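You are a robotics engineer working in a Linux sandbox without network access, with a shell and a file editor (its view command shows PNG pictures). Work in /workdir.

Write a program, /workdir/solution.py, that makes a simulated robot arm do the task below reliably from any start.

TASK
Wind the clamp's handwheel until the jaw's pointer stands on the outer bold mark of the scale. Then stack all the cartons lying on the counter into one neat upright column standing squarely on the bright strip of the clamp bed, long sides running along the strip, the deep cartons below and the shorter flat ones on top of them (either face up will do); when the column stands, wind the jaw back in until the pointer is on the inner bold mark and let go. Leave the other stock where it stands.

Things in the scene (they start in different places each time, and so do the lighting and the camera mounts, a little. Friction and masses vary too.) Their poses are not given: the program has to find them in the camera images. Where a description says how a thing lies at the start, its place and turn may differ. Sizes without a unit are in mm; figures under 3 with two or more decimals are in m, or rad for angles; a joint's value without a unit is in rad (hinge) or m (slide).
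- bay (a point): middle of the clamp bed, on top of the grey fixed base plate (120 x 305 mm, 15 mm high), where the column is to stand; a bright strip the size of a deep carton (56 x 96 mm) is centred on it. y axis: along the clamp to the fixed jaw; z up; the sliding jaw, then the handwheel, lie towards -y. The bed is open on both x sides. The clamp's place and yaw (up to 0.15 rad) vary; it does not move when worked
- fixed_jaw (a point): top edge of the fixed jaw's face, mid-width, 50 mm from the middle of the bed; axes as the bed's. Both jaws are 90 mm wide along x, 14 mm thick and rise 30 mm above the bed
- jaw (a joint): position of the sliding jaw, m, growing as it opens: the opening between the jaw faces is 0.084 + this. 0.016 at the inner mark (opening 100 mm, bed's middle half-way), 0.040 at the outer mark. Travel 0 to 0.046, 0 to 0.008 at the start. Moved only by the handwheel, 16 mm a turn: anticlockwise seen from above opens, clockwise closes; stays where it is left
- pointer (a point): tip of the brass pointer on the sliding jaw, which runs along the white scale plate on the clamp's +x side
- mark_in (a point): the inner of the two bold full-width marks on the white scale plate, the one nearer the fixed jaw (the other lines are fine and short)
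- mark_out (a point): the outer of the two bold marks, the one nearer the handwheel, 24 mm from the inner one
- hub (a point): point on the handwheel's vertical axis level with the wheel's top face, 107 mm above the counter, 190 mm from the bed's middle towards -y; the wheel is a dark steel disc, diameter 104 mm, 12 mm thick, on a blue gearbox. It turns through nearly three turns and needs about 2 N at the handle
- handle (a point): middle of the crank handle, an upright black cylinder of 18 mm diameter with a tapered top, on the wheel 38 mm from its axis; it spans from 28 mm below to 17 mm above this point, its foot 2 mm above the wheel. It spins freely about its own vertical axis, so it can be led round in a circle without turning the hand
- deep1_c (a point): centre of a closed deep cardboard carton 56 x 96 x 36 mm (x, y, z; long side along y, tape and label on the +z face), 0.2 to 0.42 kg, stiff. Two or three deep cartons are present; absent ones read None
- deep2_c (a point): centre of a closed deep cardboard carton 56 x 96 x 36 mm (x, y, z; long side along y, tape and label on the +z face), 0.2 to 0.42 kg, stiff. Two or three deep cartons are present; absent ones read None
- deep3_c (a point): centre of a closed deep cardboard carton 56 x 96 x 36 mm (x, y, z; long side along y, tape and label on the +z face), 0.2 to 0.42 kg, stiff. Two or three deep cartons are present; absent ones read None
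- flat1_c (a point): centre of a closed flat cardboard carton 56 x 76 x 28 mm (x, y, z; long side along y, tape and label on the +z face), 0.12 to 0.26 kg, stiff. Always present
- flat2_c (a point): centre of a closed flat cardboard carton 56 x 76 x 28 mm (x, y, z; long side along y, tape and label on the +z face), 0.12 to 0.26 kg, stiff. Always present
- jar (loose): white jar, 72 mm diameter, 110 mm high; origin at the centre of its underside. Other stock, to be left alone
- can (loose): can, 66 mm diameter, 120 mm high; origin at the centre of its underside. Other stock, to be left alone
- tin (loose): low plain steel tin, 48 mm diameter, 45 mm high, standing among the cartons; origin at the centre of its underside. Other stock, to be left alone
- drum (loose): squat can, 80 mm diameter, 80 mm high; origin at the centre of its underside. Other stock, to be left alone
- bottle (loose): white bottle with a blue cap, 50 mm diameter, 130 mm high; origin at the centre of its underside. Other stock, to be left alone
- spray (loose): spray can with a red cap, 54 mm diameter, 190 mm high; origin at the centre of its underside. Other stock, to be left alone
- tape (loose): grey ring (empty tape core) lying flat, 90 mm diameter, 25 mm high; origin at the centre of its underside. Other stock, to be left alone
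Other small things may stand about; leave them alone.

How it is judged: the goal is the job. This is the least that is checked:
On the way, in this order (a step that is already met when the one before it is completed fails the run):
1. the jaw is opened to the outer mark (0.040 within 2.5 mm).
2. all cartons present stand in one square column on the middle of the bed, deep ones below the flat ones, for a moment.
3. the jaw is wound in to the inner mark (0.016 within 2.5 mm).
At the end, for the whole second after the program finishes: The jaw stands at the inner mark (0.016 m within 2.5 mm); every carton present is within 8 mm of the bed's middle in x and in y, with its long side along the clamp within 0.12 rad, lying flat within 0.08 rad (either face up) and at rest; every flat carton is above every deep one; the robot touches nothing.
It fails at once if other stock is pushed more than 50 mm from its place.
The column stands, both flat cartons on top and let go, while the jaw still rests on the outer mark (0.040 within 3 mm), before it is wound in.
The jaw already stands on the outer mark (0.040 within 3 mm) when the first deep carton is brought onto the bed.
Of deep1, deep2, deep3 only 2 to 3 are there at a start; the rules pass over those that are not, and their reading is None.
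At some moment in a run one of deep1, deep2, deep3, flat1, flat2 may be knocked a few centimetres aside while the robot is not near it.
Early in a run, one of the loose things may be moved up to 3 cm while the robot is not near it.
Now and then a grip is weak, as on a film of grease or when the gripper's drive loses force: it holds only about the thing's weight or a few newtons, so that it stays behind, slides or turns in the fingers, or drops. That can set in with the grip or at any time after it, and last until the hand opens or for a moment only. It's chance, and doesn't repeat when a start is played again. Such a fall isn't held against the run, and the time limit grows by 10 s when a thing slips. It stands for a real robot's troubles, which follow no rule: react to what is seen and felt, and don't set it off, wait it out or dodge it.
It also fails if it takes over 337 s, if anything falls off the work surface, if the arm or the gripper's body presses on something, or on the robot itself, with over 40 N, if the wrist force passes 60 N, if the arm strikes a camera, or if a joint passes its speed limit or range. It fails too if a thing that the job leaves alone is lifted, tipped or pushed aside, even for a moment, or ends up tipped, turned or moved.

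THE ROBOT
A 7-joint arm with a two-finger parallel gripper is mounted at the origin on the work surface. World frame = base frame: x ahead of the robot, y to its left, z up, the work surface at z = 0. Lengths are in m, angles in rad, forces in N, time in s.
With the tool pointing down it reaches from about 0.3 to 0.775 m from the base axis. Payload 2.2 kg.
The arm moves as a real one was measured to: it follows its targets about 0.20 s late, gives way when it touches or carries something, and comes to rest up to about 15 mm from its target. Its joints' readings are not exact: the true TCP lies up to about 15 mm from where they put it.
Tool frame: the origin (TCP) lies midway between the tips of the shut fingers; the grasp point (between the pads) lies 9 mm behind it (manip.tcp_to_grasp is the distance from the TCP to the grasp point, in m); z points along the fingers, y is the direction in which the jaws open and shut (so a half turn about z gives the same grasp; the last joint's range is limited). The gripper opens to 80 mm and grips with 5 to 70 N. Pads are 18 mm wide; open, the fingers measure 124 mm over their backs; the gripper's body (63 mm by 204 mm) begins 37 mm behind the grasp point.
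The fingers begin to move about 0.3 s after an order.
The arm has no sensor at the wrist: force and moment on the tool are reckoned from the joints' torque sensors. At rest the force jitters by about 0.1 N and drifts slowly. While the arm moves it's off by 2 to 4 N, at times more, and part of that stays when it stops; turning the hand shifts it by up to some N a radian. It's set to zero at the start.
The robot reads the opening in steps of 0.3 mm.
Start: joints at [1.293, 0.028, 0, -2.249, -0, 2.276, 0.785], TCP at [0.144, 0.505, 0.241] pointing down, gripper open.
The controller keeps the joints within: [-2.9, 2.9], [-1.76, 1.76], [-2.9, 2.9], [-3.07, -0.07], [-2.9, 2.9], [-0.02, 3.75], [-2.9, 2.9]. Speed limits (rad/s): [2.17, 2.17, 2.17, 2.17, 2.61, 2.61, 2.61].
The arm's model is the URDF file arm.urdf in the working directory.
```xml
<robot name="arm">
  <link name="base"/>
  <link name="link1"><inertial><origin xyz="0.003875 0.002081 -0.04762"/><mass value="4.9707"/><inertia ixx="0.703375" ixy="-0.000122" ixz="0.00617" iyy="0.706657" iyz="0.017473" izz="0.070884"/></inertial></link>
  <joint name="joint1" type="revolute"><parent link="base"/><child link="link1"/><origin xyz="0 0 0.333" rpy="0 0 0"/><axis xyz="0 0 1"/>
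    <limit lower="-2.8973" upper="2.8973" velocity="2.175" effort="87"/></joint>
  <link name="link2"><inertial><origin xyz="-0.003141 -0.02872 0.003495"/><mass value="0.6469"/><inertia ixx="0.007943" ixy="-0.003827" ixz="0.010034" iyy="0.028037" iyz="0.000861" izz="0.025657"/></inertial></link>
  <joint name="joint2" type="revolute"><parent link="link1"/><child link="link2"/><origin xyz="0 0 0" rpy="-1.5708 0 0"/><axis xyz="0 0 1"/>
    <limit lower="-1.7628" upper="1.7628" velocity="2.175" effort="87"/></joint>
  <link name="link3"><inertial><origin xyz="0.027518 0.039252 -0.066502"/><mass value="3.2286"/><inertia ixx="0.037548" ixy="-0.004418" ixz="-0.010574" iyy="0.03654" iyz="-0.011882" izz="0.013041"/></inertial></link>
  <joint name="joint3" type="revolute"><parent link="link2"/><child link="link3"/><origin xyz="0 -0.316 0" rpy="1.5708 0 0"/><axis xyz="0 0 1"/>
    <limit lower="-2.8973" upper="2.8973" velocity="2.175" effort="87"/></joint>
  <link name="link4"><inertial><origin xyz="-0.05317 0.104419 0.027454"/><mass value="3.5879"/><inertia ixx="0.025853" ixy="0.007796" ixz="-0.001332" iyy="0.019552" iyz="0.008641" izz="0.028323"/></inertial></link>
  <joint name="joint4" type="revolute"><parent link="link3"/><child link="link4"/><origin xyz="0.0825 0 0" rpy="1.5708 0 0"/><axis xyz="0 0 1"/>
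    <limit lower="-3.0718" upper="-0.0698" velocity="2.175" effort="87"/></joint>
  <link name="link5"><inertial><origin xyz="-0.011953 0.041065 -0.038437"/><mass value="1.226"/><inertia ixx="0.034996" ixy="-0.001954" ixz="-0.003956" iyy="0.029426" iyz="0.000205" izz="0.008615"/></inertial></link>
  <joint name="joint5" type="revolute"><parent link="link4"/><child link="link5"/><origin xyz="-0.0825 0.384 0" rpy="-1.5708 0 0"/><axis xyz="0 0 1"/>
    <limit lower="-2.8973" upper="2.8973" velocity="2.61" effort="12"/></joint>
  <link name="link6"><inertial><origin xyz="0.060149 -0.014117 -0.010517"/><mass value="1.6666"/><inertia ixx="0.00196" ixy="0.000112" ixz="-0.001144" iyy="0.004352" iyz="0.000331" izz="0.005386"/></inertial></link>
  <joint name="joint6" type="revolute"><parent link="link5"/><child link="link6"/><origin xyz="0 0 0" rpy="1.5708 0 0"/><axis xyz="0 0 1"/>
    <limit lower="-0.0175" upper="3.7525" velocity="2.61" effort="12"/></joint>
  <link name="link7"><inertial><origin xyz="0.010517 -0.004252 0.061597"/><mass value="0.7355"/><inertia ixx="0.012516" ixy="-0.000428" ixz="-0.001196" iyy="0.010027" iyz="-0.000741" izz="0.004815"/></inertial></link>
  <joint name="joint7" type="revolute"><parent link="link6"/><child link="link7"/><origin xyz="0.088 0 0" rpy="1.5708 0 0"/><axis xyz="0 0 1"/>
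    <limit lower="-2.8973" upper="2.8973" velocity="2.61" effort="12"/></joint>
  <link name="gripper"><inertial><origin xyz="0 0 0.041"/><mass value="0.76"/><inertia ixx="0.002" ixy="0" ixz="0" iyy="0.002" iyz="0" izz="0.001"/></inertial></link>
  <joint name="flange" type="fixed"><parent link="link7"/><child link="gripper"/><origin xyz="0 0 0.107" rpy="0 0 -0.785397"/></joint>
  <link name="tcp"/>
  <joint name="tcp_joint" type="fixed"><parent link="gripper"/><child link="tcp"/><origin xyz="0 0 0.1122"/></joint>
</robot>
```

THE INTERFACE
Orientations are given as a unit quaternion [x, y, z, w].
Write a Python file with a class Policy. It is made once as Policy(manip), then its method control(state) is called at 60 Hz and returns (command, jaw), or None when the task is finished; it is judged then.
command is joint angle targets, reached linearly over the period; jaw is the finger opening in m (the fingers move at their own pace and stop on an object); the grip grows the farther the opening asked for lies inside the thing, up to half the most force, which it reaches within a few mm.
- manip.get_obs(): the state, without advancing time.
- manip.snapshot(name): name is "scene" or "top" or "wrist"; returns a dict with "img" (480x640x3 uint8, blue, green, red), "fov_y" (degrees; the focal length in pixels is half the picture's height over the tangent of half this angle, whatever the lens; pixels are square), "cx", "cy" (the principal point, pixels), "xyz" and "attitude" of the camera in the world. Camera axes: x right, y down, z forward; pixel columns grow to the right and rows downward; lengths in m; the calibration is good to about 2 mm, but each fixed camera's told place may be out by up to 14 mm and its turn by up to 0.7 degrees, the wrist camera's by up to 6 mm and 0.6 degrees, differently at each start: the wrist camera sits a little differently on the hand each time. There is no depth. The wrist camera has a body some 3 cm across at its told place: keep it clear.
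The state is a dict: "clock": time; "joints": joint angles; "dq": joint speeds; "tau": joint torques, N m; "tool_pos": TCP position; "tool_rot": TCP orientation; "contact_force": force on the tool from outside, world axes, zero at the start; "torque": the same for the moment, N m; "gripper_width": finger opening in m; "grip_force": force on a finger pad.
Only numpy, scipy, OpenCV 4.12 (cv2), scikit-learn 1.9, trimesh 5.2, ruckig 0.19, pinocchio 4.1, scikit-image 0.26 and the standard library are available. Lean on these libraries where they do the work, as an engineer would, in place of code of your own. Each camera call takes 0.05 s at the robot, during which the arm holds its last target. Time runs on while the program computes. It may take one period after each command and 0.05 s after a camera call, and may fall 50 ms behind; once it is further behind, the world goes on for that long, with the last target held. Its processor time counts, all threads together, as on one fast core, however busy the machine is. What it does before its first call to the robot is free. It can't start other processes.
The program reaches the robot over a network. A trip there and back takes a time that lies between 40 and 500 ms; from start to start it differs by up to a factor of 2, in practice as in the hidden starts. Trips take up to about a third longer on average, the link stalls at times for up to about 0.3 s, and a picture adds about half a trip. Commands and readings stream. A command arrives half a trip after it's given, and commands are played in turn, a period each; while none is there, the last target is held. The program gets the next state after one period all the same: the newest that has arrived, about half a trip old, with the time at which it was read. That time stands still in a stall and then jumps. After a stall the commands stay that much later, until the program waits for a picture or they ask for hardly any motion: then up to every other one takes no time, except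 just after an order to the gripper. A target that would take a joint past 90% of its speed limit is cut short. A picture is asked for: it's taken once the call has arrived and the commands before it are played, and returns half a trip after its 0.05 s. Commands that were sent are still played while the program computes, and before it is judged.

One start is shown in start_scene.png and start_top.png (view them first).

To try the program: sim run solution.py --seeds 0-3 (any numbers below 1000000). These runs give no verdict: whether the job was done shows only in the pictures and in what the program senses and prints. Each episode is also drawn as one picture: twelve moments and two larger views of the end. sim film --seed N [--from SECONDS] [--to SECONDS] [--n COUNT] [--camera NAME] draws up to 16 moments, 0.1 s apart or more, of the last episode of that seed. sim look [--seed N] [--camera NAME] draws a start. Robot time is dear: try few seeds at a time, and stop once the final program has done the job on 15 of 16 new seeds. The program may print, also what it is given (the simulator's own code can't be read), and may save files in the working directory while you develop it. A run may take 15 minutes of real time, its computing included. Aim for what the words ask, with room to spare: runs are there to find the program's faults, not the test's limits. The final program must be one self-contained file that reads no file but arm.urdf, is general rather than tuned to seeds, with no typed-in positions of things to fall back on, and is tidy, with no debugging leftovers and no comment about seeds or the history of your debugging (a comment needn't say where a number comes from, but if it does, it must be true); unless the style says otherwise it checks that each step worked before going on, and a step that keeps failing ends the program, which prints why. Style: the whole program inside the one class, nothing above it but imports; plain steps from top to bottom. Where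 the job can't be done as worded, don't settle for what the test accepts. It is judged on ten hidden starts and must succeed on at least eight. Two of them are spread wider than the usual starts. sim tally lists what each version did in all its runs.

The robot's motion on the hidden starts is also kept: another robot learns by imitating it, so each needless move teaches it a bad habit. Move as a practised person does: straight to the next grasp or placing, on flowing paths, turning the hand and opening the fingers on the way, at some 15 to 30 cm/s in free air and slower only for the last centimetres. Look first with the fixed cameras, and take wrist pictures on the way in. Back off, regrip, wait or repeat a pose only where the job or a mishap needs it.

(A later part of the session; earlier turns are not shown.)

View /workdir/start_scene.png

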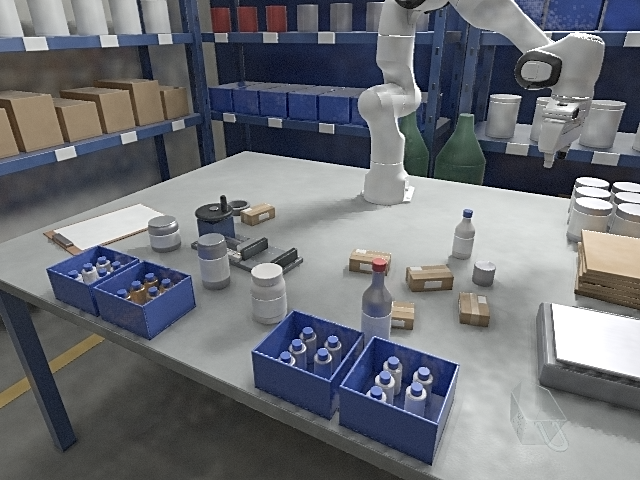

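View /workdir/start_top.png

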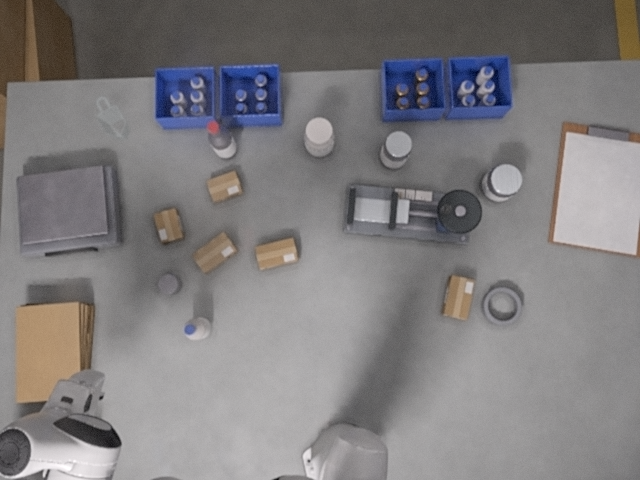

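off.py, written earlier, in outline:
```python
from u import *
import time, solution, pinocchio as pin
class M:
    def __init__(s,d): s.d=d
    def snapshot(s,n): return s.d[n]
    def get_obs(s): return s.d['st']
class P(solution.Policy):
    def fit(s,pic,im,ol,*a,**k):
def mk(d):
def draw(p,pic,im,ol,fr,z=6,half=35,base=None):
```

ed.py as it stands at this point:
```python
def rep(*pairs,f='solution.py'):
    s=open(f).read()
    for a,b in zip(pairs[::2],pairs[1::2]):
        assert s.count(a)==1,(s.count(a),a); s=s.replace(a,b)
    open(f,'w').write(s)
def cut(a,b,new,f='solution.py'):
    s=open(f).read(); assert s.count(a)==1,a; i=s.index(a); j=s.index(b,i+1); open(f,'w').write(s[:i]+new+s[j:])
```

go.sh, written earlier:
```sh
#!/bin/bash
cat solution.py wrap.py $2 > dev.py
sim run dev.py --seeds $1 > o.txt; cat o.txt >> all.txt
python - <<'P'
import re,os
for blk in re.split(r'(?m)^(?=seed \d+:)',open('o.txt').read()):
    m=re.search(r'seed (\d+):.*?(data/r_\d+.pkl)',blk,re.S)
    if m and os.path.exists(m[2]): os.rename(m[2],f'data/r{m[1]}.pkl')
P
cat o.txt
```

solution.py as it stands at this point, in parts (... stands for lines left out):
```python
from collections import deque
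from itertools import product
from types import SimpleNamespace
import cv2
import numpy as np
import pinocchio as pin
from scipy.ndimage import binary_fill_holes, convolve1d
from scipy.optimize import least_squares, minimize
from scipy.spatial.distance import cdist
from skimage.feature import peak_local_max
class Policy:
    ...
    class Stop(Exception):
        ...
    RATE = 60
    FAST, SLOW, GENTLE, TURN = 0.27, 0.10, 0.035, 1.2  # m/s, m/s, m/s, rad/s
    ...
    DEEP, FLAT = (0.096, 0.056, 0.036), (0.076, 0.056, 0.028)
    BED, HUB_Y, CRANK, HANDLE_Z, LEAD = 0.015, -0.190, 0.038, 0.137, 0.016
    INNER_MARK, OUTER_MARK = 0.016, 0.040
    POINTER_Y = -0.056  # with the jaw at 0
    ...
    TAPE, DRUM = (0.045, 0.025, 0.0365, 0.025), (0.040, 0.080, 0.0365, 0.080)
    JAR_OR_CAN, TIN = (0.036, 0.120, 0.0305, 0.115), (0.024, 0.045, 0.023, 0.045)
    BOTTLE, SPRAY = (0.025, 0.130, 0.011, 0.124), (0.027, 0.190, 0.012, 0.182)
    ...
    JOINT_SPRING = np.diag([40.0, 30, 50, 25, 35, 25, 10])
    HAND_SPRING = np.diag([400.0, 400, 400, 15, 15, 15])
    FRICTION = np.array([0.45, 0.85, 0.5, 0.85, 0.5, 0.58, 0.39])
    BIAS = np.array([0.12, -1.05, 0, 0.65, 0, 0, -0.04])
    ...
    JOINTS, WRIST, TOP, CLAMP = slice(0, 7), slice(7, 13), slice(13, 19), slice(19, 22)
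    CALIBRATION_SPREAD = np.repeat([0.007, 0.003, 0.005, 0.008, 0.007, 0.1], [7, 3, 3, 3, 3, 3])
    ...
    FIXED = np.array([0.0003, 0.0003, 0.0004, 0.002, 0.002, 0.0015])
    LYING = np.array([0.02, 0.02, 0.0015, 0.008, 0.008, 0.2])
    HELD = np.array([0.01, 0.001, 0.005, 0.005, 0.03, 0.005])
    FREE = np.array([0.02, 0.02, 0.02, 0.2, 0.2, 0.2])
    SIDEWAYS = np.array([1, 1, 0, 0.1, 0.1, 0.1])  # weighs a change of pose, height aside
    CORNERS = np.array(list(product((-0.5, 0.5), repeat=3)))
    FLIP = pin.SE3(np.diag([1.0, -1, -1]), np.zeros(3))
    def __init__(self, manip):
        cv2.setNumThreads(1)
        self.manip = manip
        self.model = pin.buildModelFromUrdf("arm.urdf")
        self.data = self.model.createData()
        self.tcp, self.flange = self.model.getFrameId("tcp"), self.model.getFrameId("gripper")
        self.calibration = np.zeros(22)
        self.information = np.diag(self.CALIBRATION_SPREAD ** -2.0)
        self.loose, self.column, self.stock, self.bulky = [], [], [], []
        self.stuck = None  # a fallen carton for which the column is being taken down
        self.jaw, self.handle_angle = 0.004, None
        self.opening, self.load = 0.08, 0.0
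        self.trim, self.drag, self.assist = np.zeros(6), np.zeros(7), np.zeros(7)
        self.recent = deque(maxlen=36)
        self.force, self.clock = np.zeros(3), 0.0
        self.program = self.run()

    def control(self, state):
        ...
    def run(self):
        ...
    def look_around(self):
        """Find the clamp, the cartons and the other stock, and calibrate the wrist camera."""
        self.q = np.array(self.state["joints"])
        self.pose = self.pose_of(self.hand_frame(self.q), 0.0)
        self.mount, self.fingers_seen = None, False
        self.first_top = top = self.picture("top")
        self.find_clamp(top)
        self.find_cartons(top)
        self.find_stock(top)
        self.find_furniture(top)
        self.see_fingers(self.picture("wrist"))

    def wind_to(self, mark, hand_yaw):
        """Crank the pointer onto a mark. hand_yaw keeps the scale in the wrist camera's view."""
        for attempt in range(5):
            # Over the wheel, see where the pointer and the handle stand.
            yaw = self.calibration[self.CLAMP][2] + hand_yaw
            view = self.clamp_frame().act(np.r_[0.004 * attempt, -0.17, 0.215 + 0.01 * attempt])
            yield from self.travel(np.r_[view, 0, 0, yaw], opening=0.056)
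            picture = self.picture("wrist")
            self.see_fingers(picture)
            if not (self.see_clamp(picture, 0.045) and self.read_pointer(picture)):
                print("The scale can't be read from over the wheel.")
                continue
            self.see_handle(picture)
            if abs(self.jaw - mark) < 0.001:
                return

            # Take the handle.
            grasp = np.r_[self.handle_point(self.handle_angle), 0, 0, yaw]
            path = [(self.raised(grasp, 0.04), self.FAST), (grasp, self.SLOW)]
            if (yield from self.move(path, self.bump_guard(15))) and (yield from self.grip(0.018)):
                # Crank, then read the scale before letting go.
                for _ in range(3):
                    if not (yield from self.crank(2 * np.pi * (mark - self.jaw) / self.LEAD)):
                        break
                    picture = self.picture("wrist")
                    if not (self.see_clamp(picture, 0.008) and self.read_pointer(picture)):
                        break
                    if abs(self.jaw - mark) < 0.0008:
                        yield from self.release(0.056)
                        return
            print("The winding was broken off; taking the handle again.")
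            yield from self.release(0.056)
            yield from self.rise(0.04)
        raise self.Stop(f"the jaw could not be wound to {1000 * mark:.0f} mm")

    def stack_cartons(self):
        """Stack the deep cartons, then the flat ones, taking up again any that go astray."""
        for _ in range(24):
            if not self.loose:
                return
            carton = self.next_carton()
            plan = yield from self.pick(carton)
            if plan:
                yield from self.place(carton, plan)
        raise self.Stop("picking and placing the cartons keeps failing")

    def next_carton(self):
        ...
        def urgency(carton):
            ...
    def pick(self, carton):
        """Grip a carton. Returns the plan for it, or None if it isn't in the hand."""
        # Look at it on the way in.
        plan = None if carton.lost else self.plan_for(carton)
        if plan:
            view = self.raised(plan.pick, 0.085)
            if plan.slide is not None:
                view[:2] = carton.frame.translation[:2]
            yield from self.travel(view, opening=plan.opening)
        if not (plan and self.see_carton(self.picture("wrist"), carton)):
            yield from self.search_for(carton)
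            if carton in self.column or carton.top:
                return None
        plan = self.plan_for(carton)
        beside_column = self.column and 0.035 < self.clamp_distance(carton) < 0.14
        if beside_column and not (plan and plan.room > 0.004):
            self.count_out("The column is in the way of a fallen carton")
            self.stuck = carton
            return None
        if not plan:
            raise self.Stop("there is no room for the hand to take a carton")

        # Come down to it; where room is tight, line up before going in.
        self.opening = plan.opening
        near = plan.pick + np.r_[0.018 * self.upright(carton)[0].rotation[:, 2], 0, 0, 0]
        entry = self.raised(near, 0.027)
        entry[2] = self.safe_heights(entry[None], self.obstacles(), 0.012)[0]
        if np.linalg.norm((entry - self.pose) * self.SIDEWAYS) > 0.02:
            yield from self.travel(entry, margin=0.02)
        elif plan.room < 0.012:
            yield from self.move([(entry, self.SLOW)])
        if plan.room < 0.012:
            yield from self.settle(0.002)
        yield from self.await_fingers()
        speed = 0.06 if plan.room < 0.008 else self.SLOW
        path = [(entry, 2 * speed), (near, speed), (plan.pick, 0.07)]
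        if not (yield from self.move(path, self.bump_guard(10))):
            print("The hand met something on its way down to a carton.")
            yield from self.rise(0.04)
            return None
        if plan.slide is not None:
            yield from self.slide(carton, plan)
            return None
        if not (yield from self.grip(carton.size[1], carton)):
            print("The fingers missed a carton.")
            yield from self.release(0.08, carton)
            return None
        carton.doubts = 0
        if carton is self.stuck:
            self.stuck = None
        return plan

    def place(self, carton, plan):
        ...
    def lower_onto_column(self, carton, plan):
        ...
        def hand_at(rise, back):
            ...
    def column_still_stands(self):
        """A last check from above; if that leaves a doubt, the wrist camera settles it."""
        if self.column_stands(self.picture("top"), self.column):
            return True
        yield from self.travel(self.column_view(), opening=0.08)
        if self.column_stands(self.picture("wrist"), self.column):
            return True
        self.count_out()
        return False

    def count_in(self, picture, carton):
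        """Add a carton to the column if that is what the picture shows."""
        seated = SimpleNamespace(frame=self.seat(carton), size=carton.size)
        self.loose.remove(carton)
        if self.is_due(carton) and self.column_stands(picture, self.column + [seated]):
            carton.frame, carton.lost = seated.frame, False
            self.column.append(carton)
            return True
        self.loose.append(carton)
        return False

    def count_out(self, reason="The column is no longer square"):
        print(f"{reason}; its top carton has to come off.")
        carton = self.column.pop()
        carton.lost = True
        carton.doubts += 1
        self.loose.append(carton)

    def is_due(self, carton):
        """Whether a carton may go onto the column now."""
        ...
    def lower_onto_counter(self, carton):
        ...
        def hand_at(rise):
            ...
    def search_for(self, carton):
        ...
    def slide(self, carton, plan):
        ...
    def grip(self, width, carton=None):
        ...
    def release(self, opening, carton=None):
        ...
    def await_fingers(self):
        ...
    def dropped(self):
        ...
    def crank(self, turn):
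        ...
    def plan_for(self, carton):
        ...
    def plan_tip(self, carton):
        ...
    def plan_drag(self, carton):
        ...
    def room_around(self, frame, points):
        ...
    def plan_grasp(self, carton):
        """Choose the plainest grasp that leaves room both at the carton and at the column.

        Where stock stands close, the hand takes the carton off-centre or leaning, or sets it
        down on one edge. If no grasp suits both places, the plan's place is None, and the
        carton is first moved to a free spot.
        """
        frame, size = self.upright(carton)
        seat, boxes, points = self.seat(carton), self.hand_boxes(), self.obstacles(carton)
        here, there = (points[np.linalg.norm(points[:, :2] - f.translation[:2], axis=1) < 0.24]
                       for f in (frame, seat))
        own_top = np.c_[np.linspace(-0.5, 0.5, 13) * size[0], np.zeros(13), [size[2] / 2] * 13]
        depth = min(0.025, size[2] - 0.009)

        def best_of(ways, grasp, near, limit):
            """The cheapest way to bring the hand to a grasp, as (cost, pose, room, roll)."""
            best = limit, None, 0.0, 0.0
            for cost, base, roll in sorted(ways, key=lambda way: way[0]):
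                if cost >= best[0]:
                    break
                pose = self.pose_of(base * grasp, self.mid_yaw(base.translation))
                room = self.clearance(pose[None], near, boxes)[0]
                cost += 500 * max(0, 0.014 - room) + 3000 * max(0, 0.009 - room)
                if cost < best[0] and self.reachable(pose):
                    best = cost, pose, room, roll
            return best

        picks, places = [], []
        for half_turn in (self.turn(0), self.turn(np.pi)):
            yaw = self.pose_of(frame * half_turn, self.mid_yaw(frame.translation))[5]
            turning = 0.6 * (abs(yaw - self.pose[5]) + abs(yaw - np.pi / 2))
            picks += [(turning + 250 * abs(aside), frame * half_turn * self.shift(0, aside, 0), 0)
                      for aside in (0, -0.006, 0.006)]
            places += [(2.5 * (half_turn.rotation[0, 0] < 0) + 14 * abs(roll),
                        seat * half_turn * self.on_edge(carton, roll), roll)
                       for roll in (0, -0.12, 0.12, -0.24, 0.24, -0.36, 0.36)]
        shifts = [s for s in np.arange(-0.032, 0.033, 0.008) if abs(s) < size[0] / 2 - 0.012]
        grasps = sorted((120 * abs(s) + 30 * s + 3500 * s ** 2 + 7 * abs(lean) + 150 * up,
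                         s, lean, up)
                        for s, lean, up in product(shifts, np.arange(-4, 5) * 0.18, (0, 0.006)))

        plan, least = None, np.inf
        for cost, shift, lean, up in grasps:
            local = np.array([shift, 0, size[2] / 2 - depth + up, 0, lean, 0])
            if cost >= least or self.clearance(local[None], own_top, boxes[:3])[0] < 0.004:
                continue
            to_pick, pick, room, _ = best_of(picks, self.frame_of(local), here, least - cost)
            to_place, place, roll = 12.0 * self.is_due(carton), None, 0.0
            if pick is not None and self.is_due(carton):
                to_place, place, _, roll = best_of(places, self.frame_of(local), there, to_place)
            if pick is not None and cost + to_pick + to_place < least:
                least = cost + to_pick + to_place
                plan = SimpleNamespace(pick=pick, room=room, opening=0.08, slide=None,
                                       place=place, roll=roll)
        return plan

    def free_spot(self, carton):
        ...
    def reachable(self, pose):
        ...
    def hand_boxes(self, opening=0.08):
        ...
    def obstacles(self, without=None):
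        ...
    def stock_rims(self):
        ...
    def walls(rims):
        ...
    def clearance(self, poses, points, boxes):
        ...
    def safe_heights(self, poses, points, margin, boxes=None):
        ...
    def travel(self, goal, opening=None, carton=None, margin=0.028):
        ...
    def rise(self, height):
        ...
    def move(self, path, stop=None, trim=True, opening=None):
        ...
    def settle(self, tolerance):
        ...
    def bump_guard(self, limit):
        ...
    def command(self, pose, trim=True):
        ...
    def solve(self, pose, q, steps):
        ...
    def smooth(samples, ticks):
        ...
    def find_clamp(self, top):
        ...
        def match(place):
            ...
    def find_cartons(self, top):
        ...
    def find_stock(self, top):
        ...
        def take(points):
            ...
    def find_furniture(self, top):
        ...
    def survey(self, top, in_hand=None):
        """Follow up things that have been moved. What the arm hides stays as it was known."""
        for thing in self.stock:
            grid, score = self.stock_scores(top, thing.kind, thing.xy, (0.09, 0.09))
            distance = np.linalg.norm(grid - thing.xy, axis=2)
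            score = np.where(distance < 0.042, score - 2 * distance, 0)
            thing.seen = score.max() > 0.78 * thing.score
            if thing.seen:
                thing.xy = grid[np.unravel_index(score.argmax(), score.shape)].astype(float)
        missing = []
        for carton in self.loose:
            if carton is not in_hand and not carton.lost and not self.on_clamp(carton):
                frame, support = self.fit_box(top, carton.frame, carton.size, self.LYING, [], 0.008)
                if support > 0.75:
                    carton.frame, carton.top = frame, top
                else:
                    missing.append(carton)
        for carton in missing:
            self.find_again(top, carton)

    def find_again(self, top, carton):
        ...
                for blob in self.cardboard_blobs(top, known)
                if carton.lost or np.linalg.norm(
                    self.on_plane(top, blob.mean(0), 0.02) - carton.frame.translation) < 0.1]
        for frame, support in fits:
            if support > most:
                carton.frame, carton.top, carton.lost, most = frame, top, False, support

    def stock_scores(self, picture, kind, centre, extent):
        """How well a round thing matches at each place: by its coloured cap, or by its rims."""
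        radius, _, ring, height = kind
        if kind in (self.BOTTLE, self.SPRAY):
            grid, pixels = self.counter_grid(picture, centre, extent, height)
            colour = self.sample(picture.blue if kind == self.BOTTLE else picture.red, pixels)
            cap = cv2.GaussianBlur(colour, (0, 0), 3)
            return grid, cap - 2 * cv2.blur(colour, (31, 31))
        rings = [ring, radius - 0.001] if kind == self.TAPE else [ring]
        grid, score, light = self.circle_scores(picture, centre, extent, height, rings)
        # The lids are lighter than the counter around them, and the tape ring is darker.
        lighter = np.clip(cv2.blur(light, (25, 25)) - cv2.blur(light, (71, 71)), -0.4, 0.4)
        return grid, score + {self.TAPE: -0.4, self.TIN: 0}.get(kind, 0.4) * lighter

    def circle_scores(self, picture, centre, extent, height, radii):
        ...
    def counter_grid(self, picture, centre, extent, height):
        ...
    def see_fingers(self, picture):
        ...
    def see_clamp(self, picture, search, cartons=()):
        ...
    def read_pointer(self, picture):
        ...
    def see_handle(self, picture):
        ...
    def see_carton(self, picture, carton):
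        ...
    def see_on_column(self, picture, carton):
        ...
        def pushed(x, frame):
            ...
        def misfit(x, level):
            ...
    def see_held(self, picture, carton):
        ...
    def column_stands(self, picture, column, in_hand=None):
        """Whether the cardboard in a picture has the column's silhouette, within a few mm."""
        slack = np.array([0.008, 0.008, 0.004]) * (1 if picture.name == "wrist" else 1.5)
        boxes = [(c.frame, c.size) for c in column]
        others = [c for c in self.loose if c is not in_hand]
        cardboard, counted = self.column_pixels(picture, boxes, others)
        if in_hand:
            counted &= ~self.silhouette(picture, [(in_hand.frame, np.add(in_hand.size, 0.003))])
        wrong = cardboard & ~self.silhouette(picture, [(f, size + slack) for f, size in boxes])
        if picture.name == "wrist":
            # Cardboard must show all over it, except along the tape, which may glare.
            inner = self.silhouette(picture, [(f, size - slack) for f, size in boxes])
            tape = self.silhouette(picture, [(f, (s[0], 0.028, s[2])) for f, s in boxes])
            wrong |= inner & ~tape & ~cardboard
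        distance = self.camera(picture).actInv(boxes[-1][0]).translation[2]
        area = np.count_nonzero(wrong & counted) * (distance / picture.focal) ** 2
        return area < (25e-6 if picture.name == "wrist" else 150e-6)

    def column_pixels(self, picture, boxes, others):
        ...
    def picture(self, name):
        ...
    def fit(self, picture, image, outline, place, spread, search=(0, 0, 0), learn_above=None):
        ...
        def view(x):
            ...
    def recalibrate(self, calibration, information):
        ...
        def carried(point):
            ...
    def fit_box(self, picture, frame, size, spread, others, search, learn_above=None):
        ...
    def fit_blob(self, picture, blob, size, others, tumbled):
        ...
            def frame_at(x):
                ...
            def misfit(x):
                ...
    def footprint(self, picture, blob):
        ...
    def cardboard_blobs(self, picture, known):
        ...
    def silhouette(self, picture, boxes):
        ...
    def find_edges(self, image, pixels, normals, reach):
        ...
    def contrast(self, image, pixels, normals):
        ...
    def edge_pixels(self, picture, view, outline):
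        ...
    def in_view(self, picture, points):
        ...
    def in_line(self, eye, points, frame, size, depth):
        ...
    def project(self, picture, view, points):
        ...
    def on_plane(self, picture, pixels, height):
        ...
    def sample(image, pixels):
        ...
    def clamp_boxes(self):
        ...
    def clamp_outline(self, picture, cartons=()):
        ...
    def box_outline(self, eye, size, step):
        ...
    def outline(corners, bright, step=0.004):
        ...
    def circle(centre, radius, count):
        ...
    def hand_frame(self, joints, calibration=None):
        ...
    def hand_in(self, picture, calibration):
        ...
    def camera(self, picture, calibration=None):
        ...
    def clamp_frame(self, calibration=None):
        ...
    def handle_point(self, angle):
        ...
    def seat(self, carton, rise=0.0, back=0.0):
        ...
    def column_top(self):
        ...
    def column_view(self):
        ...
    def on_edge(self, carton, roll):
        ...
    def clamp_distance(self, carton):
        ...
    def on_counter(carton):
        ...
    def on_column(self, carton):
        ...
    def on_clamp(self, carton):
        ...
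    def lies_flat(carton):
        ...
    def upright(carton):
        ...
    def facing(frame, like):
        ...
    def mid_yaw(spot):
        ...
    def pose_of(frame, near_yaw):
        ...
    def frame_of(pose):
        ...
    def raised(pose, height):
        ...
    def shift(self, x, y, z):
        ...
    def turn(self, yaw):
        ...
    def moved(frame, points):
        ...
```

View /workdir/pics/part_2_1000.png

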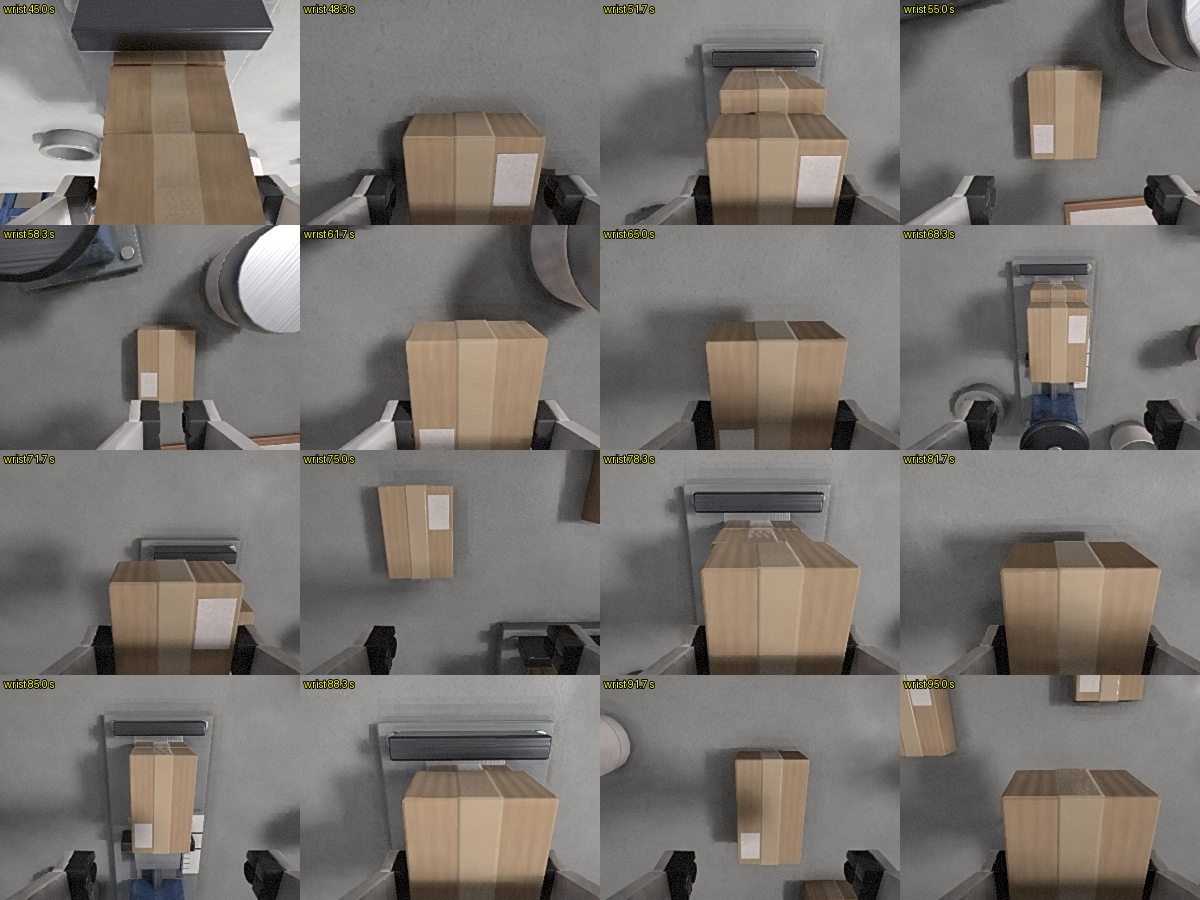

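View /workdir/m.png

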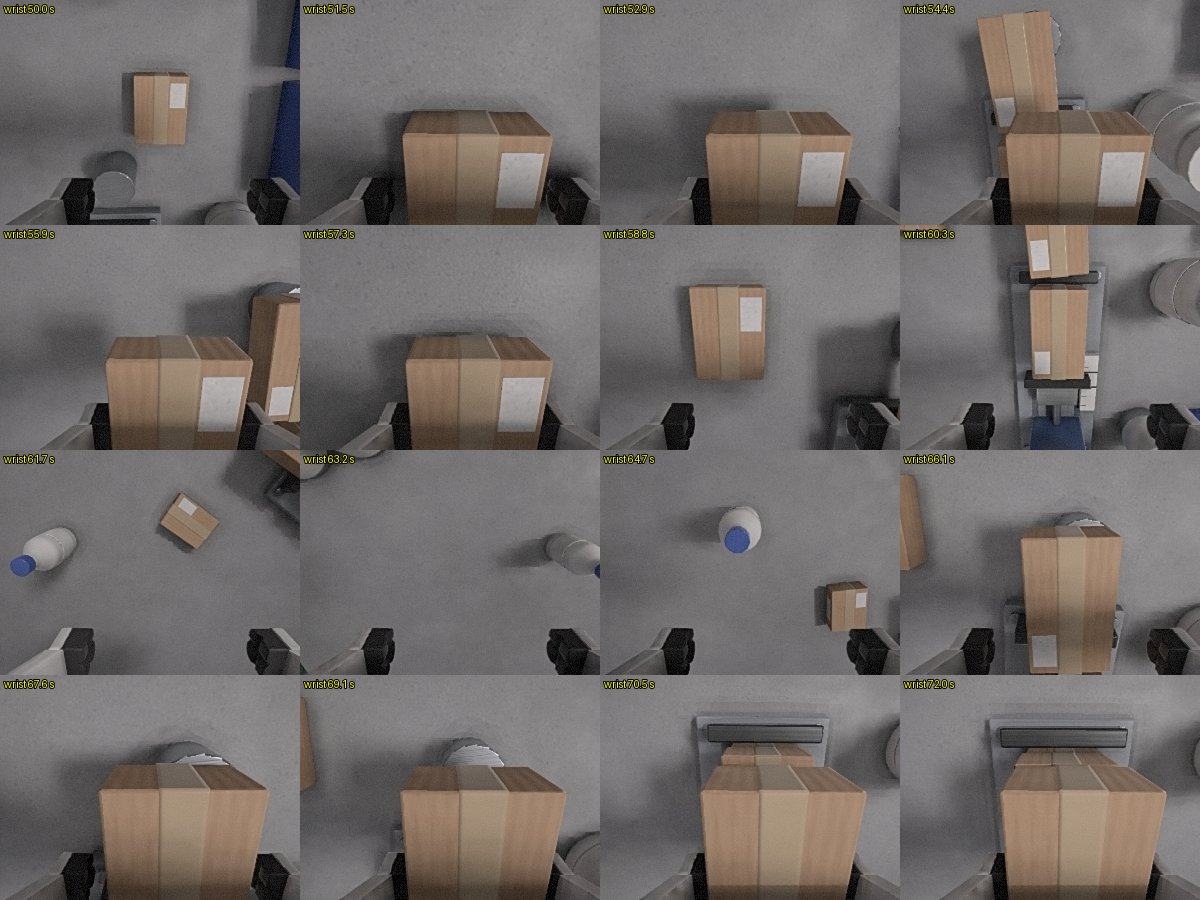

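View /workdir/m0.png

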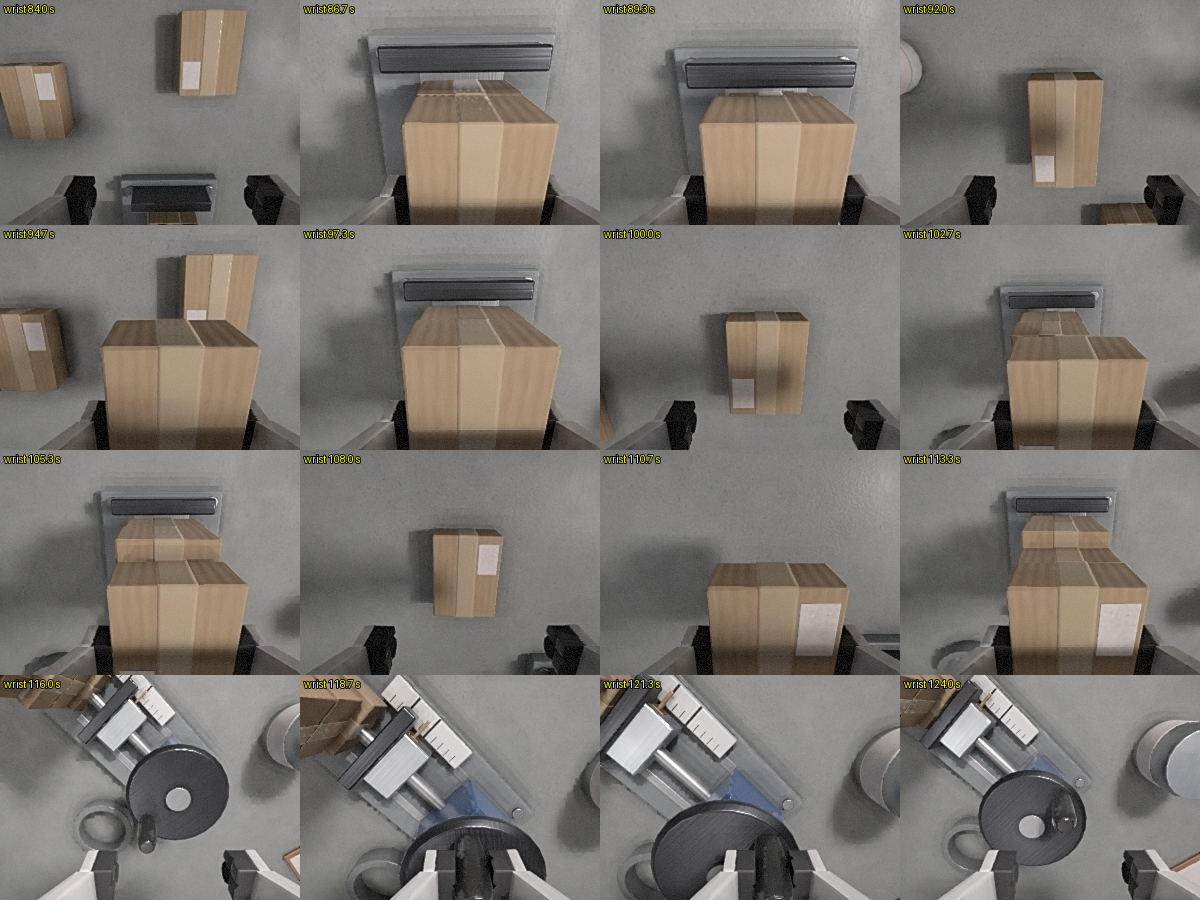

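```bash
cd /workdir && export OMP_NUM_THREADS=1; ls data | grep '^r'; cat > tc.py <<'E'
from off import *
import sys
for seed in sys.argv[1:]:
    ps=load(f'data/r{seed}.pkl')[1]; out=[]
    for i,d in enumerate(ps):
        if d['name']!='top' or i==0: continue
        p,pic,_=at(seed,i)
        if not p.column or np.linalg.norm(p.pose[:2]-p.calibration[19:21])<.1: continue
        boxes=[(c.frame,c.size) for c in p.column]; cb,ct=p.column_pixels(pic,boxes,p.loose); px=(p.camera(pic).actInv(boxes[-1][0]).translation[2]/pic.focal)**2*1e6
        a=[int(px*np.count_nonzero(cb&ct&~p.silhouette(pic,[(f,np.add(s,(k*2e-3,k*2e-3,k*1e-3))) for f,s in boxes]))) for k in (2,3,4,5)]
        S=p.silhouette(pic,boxes); out.append('%d:n%d v%.1f %s'%(i,len(boxes),(cb&S).sum()/S.sum(),a))
    print(seed,' | '.join(out))
E
python tc.py 0 1 2 8 11 20 21 22 23 203 210 282
```

```text
r0.pkl
r1.pkl
r11.pkl
r2.pkl
r20.pkl
r203.pkl
r21.pkl
r210.pkl
r22.pkl
r23.pkl
r282.pkl
r8.pkl
0 11:n1 v0.9 [211, 111, 11, 0] | 16:n2 v1.0 [178, 78, 16, 0] | 21:n3 v0.9 [121, 21, 10, 0] | 23:n2 v1.0 [161, 66, 5, 0] | 26:n2 v1.0 [105, 55, 0, 0] | 31:n3 v1.0 [137, 47, 21, 0] | 36:n4 v0.8 [175, 80, 30, 0] | 38:n4 v0.8 [175, 75, 25, 0] | 40:n3 v0.9 [200, 89, 26, 0] | 44:n2 v1.0 [550, 355, 100, 38] | 51:n3 v1.0 [131, 26, 15, 0] | 56:n4 v1.0 [100, 25, 15, 0] | 61:n5 v0.9 [134, 33, 19, 0]
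1 11:n1 v0.9 [132, 11, 5, 0] | 16:n2 v0.9 [1565, 1450, 1346, 1335] | 18:n1 v0.9 [1709, 1570, 1448, 1384] | 25:n2 v0.9 [98, 0, 0, 0] | 30:n3 v1.0 [26, 10, 0, 0] | 35:n4 v0.7 [0, 0, 0, 0] | 40:n5 v0.9 [0, 0, 0, 0]
2 11:n1 v0.9 [128, 67, 73, 0] | 16:n2 v0.9 [128, 23, 23, 0] | 24:n3 v0.9 [27, 22, 0, 0] | 29:n4 v0.9 [5, 0, 0, 0] | 34:n5 v1.0 [5, 0, 0, 0]
8 16:n1 v0.9 [42, 12, 0, 0] | 22:n2 v0.9 [68, 17, 0, 0] | 27:n3 v1.0 [54, 0, 0, 0] | 29:n3 v1.0 [54, 0, 0, 0] | 34:n4 v1.0 [30, 0, 0, 0] | 39:n5 v0.9 [9, 0, 0, 0]
11 11:n1 v0.6 [2340, 2162, 2056, 1891] | 20:n1 v0.9 [100, 29, 5, 0] | 26:n2 v0.4 [11, 5, 0, 0] | 31:n3 v0.9 [74, 0, 5, 0] | 37:n4 v1.0 [5, 0, 0, 0] | 42:n5 v1.0 [145, 63, 4, 0]
20 11:n1 v0.9 [136, 0, 0, 0] | 12:n1 v0.8 [267, 65, 65, 0] | 14:n1 v0.9 [148, 0, 0, 0] | 16:n1 v0.9 [142, 0, 0, 0] | 21:n2 v0.9 [242, 107, 107, 39] | 24:n2 v0.9 [230, 95, 95, 0] | 29:n3 v1.0 [117, 0, 0, 0] | 34:n4 v0.9 [112, 0, 0, 0]
21 11:n1 v0.8 [29, 17, 0, 0] | 16:n2 v0.8 [33, 0, 0, 0] | 21:n3 v0.8 [2724, 2687, 2485, 2447] | 23:n2 v0.8 [3010, 2741, 2746, 2494]
22 11:n1 v1.0 [40, 5, 0, 0] | 16:n2 v0.9 [10, 0, 0, 0] | 21:n3 v0.9 [0, 0, 0, 0] | 26:n4 v0.9 [1009, 1004, 1004, 1004] | 30:n3 v0.9 [561, 561, 561, 561] | 37:n3 v0.0 [0, 0, 0, 0] | 42:n4 v0.9 [0, 0, 0, 0]
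23 15:n1 v1.0 [95, 77, 41, 17] | 20:n2 v0.2 [56, 17, 11, 0] | 25:n3 v1.0 [75, 37, 16, 10] | 26:n3 v0.9 [80, 37, 16, 10] | 29:n3 v1.0 [80, 43, 10, 5] | 34:n4 v0.9 [36, 20, 10, 0] | 39:n5 v0.9 [9, 0, 0, 0]
203 11:n1 v1.0 [23, 0, 0, 0] | 16:n2 v1.0 [133, 38, 5, 0] | 21:n3 v1.0 [37, 0, 0, 0] | 26:n4 v1.0 [106, 20, 0, 0]
210 12:n1 v0.9 [120, 0, 0, 0] | 18:n2 v0.8 [518, 458, 458, 458] | 20:n1 v0.9 [414, 345, 345, 345] | 22:n1 v0.9 [414, 345, 345, 345] | 24:n1 v1.0 [126, 11, 0, 0] | 29:n2 v0.9 [54, 0, 0, 0] | 34:n3 v0.9 [25, 5, 5, 5] | 39:n4 v0.9 [14, 0, 0, 0] | 44:n5 v0.9 [23, 0, 0, 0]
282 12:n1 v0.9 [203, 47, 5, 5] | 17:n2 v0.9 [113, 68, 11, 11] | 23:n3 v0.9 [70, 5, 0, 0] | 28:n4 v1.0 [197, 98, 31, 31]
```

```bash
cd /workdir && export OMP_NUM_THREADS=1; python - <<'E'
from ed import *
rep('''        self.stuck = None  # a fallen''','''        self.shaken = False  # whether a knock may have moved what is left of the column
        self.stuck = None  # a fallen''',
"        self.first_top = top = self.picture","        self.first_top = self.last_top = top = self.picture",
'''        for _ in range(24):
            if not self.loose:
                return
            carton = self.next_carton()
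''','''        for _ in range(32):
            if not self.loose:
                return
            carton = self.next_carton()
            if self.shaken and not (carton.lost or self.on_column(carton)):
                self.count_out("The knock may have moved the carton below as well")
                continue
''',
"            if carton in self.column or carton.top:\n","            if carton in self.column or carton.top or (self.shaken and not self.on_column(carton)):\n",
'''            self.stuck = carton
''','''            self.stuck, self.shaken = carton, False
''',
'''        carton.doubts = 0
        if carton is self.stuck:''','''
        # The survey made while the fingers shut also shows whether the column has been knocked.
        if (self.column and not self.column[-1].doubts and self.clamp_distance(carton) > 0.1
                and not self.square_from_above(self.last_top)):
            yield from self.release(0.08, carton)
            self.count_out()
            return None
        carton.doubts = 0
        if carton is self.stuck:''',
'''        if self.column_stands(self.picture("top"), self.column):''','''        if self.square_from_above(self.picture("top")):''',
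"            carton.frame, carton.lost = seated.frame, False\n","            carton.frame, carton.lost, self.shaken = seated.frame, False, False\n",
'''    def count_out(self, reason="The column is no longer square"):
        print(f"{reason}; its top carton has to come off.")
''','''    def count_out(self, reason="The column is no longer square"):
        """Stop counting the top carton as stacked, so that it's measured or taken up again."""
        print(f"{reason}; going back to the top carton.")
''',
'''        carton.doubts += 1
        self.loose.append(carton)
''','''        carton.doubts += 1
        self.loose.append(carton)
        self.shaken = bool(self.column)
''',
'''            picture = self.picture("wrist")
            _, support = self.fit_box(picture, self.seat(carton), carton.size, self.LYING,
                                      self.column, 0.004)
            if support > 0.65 and carton.doubts < 2 and self.count_in(picture, carton):
''','''            picture, seat = self.picture("wrist"), self.seat(carton)
            frame, support = self.fit_box(picture, seat, carton.size, self.LYING, self.column, 0.004)
            error = np.abs(self.pose_of(seat.actInv(frame), 0.0))
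            seated = support > 0.65 and error[:2].max() < 0.0035 and error[5] < 0.05
            if seated and carton.doubts < 2 and self.count_in(picture, carton):
''',
"            to_place, place, roll = 12.0 * self.is_due(carton), None, 0.0\n            if pick is not None and self.is_due(carton):","            to_place, place, roll = 12.0 * due, None, 0.0\n            if pick is not None and due:",
"        depth = min(0.025, size[2] - 0.009)\n","        depth = min(0.025, size[2] - 0.009)\n        due = self.is_due(carton) and not self.shaken\n",
'''stays as it was known."""
''','''stays as it was known."""
        self.last_top = top
''',
'''    def stock_scores(self''','''    def square_from_above(self, top):
        """Whether nothing sticks out of the column and no stray carton lies near it."""
        strays = [self.footprint(top, blob)[0] - self.calibration[self.CLAMP][:2]
                  for blob in self.cardboard_blobs(top, self.loose + self.column)]
        return (self.column_stands(top, self.column)
                and all(np.linalg.norm(stray) > 0.25 for stray in strays))

    def stock_scores(self''',
'else 1.5)\n        boxes','else 1.25)\n        boxes',"else 150e-6","else 110e-6")
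rep('''self.fit_box(picture, seat, carton.size, self.LYING, self.column, 0.004)''','''self.fit_box(picture, seat, carton.size, self.LYING,
                                          self.column, 0.004)''')
E
awk 'length>100' solution.py; python - <<'E'
from off import *
for seed in '0 1 2 8 11 20 21 22 23 203 210 282'.split():
    ps=load(f'data/r{seed}.pkl')[1]; out=[]
    for i,d in enumerate(ps):
        if d['name']!='top' or i==0: continue
        p,pic,_=at(seed,i)
        if not p.column or np.linalg.norm(p.pose[:2]-p.calibration[19:21])<.1: continue
        c=min(p.loose,key=lambda c:np.linalg.norm(c.frame.translation-p.pose[:3]),default=None); p.survey(pic,c); t=time.process_time()
        if not p.square_from_above(pic): out.append(i)
    print(seed,out,'%.3f'%(time.process_time()-t))
E
./go.sh 1000,1002 | grep -vE "pointer True|clamp#.* (0.9|1.0)|handle"
```

```text
0 [21, 23] 0.014
1 [16, 18] 0.019
2 [] 0.017
8 [] 0.015
11 [11] 0.014
20 [12] 0.014
21 [21, 23] 0.020
22 [26, 30] 0.014
23 [26] 0.014
203 [] 0.014
210 [18, 20, 22] 0.018
282 [] 0.013
seed 1000: ran (72.02 s, 0.68 s of it while the program computed)
  peaks (forces smoothed over 0.04 s; joint_speed as a share of its limit): {'wrist_N': 10.57, 'joint_speed': 0.65}
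  printed:
     15.3 carton#5 3 True 0.9 [-0.3 -4.3 -0.2] z 0.0178 [0. 0. 1.]
     17.3 plan 3 [ 0.478  0.265  0.017  0.     0.    -0.187] shift 0.000 room 0.0273 0 1.5
     19.1 held#7 [0.85] [1.8, 0.0, -0.9, 0.4, -13.9, 1.8]
     21.8 COLUMN#9 1 True (1.0, [0.0, 0.4, -0.7, 0.0, 0.0, 3.5])
     24.4 carton#10 4 True 0.73 [ 4.9 -6.3  0.2] z 0.0182 [ 0. -0.  1.]
     27.2 plan 4 [ 0.486  0.414  0.011  0.    -0.     1.037] shift 0.008 room 0.0153 0 1.5
     29.9 held#12 [1.0] [-0.2, 0.0, -0.1, 0.0, -0.4, 1.8]
     33.2 COLUMN#14 2 True (1.0, [-0.1, 1.3, -0.4, -0.0, -0.0, 0.9])
     35.5 carton#15 2 True 0.68 [ 2.5 -6.   1.5] z 0.0195 [-0. -0.  1.]
     38.4 plan 2 [0.622 0.222 0.019 0.    0.72  2.408] shift 0.010 room 0.0125 0 1.5
     41.8 held#17 [0.97] [-1.0, 0.2, 0.3, 5.3, 1.4, 2.6]
     44.5 COLUMN#19 3 True (1.0, [0.5, -0.4, 0.0, 0.0, 0.0, -1.2])
     46.5 carton#20 0 True 0.68 [ 0.2 -2.5 -0.8] z 0.0132 [ 0. -0.  1.]
     48.6 plan 0 [ 0.545  0.118  0.008  0.    -0.     1.075] shift 0.000 room 0.0500 0 1.5
     50.1 held#22 [1.0] [0.2, -0.1, 0.3, 1.0, 3.5, 1.3]
     52.3 COLUMN#24 4 True (1.0, [0.3, 1.4, -1.1, -0.0, 0.0, 2.1])
     54.5 carton#25 1 True 0.98 [-1.4  2.4  2. ] z 0.0160 [ 0. -0.  1.]
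     57.0 plan 1 [ 0.513 -0.419  0.011 -0.    -0.18   1.265] shift 0.000 room 0.0176 0 1.5
     59.1 held#27 [1.0] [0.6, 0.0, -2.5, 0.5, -11.5, 2.4]
     61.4 COLUMN#28 5 True (1.0, [-0.4, 0.6, -0.8, -0.0, -0.0, 1.8])
     68.8 clamp#30 0.81 [0.0, -0.0, 0.1]
    Done: 5 cartons stacked, jaw at 16.3 mm.
    data/r_343656.pkl [-4.5, 7.3, 0.7, -7.0, 14.3, -7.6, 1.3, -0.5, -1.0, 2.3, -6.1, -1.2, 1.9]
seed 1002: ran (110.64 s, 1.31 s of it while the program computed)
  peaks (forces smoothed over 0.04 s; joint_speed as a share of its limit): {'wrist_N': 12.81, 'joint_speed': 0.59}
  printed:
      3.8 clamp#2 0.88 [2.1, -0.4, 4.3]
     14.9 carton#5 2 True 1.0 [ 0.   1.3 -0.3] z 0.0177 [-0. -0.  1.]
     16.9 plan 2 [ 0.42   0.269  0.017 -0.     0.     1.618] shift 0.000 room 0.0267 0 1.5
     18.5 held#7 [0.86] [1.7, -0.1, -0.5, 0.0, -4.3, -1.1]
     18.5 clamp#7 0.81 [0.9, -0.1, 0.2]
     21.1 COLUMN#9 1 True (0.99, [-1.0, 0.2, 0.1, -0.0, 0.0, 2.3])
     23.0 carton#10 3 True 0.98 [-0.7  0.4  0.7] z 0.0187 [-0. -0.  1.]
     25.4 plan 3 [0.542 0.307 0.012 0.    0.    1.839] shift 0.000 room 0.0184 0 1.5
     27.5 held#12 [0.99] [1.5, -0.0, -3.9, 1.4, 14.2, -3.1]
     30.1 COLUMN#14 2 True (1.0, [0.2, 1.5, -0.3, 0.0, 0.0, -2.0])
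     32.7 carton#15 4 True 0.77 [ 0.9  1.8 -0.5] z 0.0175 [ 0. -0.  1.]
     35.7 slide 4 [ 0.533  0.446  0.042 -0.    -0.4    1.03 ] [-0.04  -0.066  0.   ] room 0.0169 12.0
    A carton can't be gripped as it lies; shifting it with the fingertips.
     40.0 carton#16 4 True 0.88 [-0.9 16.8 -0.9] z 0.0166 [0. 0. 1.]
     43.1 plan 4 [0.524 0.386 0.01  0.    0.    3.256] shift 0.006 room 0.0132 0 1.5
     45.5 held#18 [1.0] [0.7, -0.1, 0.7, 1.4, 5.6, -0.7]
     47.9 COLUMN#20 3 True (1.0, [-0.5, 1.5, -1.1, 0.0, 0.0, -0.4])
     49.5 carton#21 0 True 0.87 [-0.7 -0.2  0.2] z 0.0142 [-0. -0.  1.]
     52.1 plan 0 [ 0.67   0.252  0.009 -0.     0.     1.499] shift 0.000 room 0.0163 0 1.5
     54.7 held#23 [1.0] [1.4, -0.1, -0.2, 1.2, 5.8, 0.4]
     54.7 COLUMN#23 3 False 
    The column is no longer square; going back to the top carton.
     59.6 carton#25 4 False 0.93 [0. 0. 0.] z 0.1050 [0. 0. 1.]
    The knock may have moved the carton below as well; going back to the top carton.
     66.1 COLUMN#27 2 True (0.91, [-1.6, 1.2, 0.9, 0.0, 0.0, -5.8])
     67.2 carton#28 4 True 0.15 [-6.  -1.2 46.6] z 0.0646 [-0.01 -0.29  0.96]
     70.1 plan 4 [ 0.611  0.142  0.058 -0.295  0.01   1.669] shift 0.002 room 0.0241 0 1.5
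     71.9 held#30 [0.7, 0.68, 0.77, 0.7, 0.32, 0.55, 0.35, 0.28, 0.22, 0.21, 0.23, 0.11, 0.23, 0.19] [-0.1, -0.1, -3.3, 0.7, 86.2, 0.9]
     74.5 COLUMN#32 3 False (0.99, [1.0, 6.9, -1.1, 0.0, 0.0, -19.9])
    A carton doesn't seem to stand squarely on the column.
     75.4 carton#33 4 True 0.93 [-7.5 -0.2 -6.2] z 0.1050 [-0. -0.  1.]
     77.5 plan 4 [0.596 0.034 0.104 0.    0.    1.519] shift 0.000 room 0.0175 0 1.5
     78.1 held#35 [1.0] [0.8, -0.1, -0.6, 2.6, 5.9, -1.8]
     80.5 COLUMN#37 3 True (1.0, [-0.7, 0.4, -1.0, -0.0, -0.0, 3.0])
     82.2 carton#38 0 True 0.85 [-1.4  0.3 -0.8] z 0.0132 [-0.  0.  1.]
     84.3 plan 0 [ 0.443  0.186  0.008 -0.     0.     1.538] shift 0.000 room 0.0463 0 1.5
     85.8 held#40 [1.0] [0.4, -0.2, -0.3, -0.6, -0.5, -2.3]
     88.0 COLUMN#42 4 True (1.0, [0.9, 1.1, -0.6, 0.0, 0.0, -1.6])
     90.3 carton#43 1 True 0.86 [0.2 2.6 1. ] z 0.0150 [ 0. -0.  1.]
     93.0 plan 1 [ 0.554 -0.328  0.01   0.    -0.72   0.302] shift 0.016 room 0.0124 0 1.5
     95.8 held#45 [0.89] [2.0, 0.3, -1.2, -1.1, 41.1, 14.3]
     98.7 COLUMN#46 5 True (0.91, [-0.2, -1.2, -0.8, -0.0, 0.0, 0.4])
    107.2 clamp#48 0.86 [0.2, 0.2, 0.0]
    Done: 5 cartons stacked, jaw at 15.3 mm.
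    data/r_342309.pkl [3.8, 9.6, 4.3, -3.8, 21.8, -5.3, -0.4, -1.1, -0.4, 5.2, 4.8, 1.5, -3.6]
seed 1000 drawn, picture: /workdir/pics/film_43_1000.png
seed 1002 drawn, picture: /workdir/pics/film_43_1002.png
2 run
```

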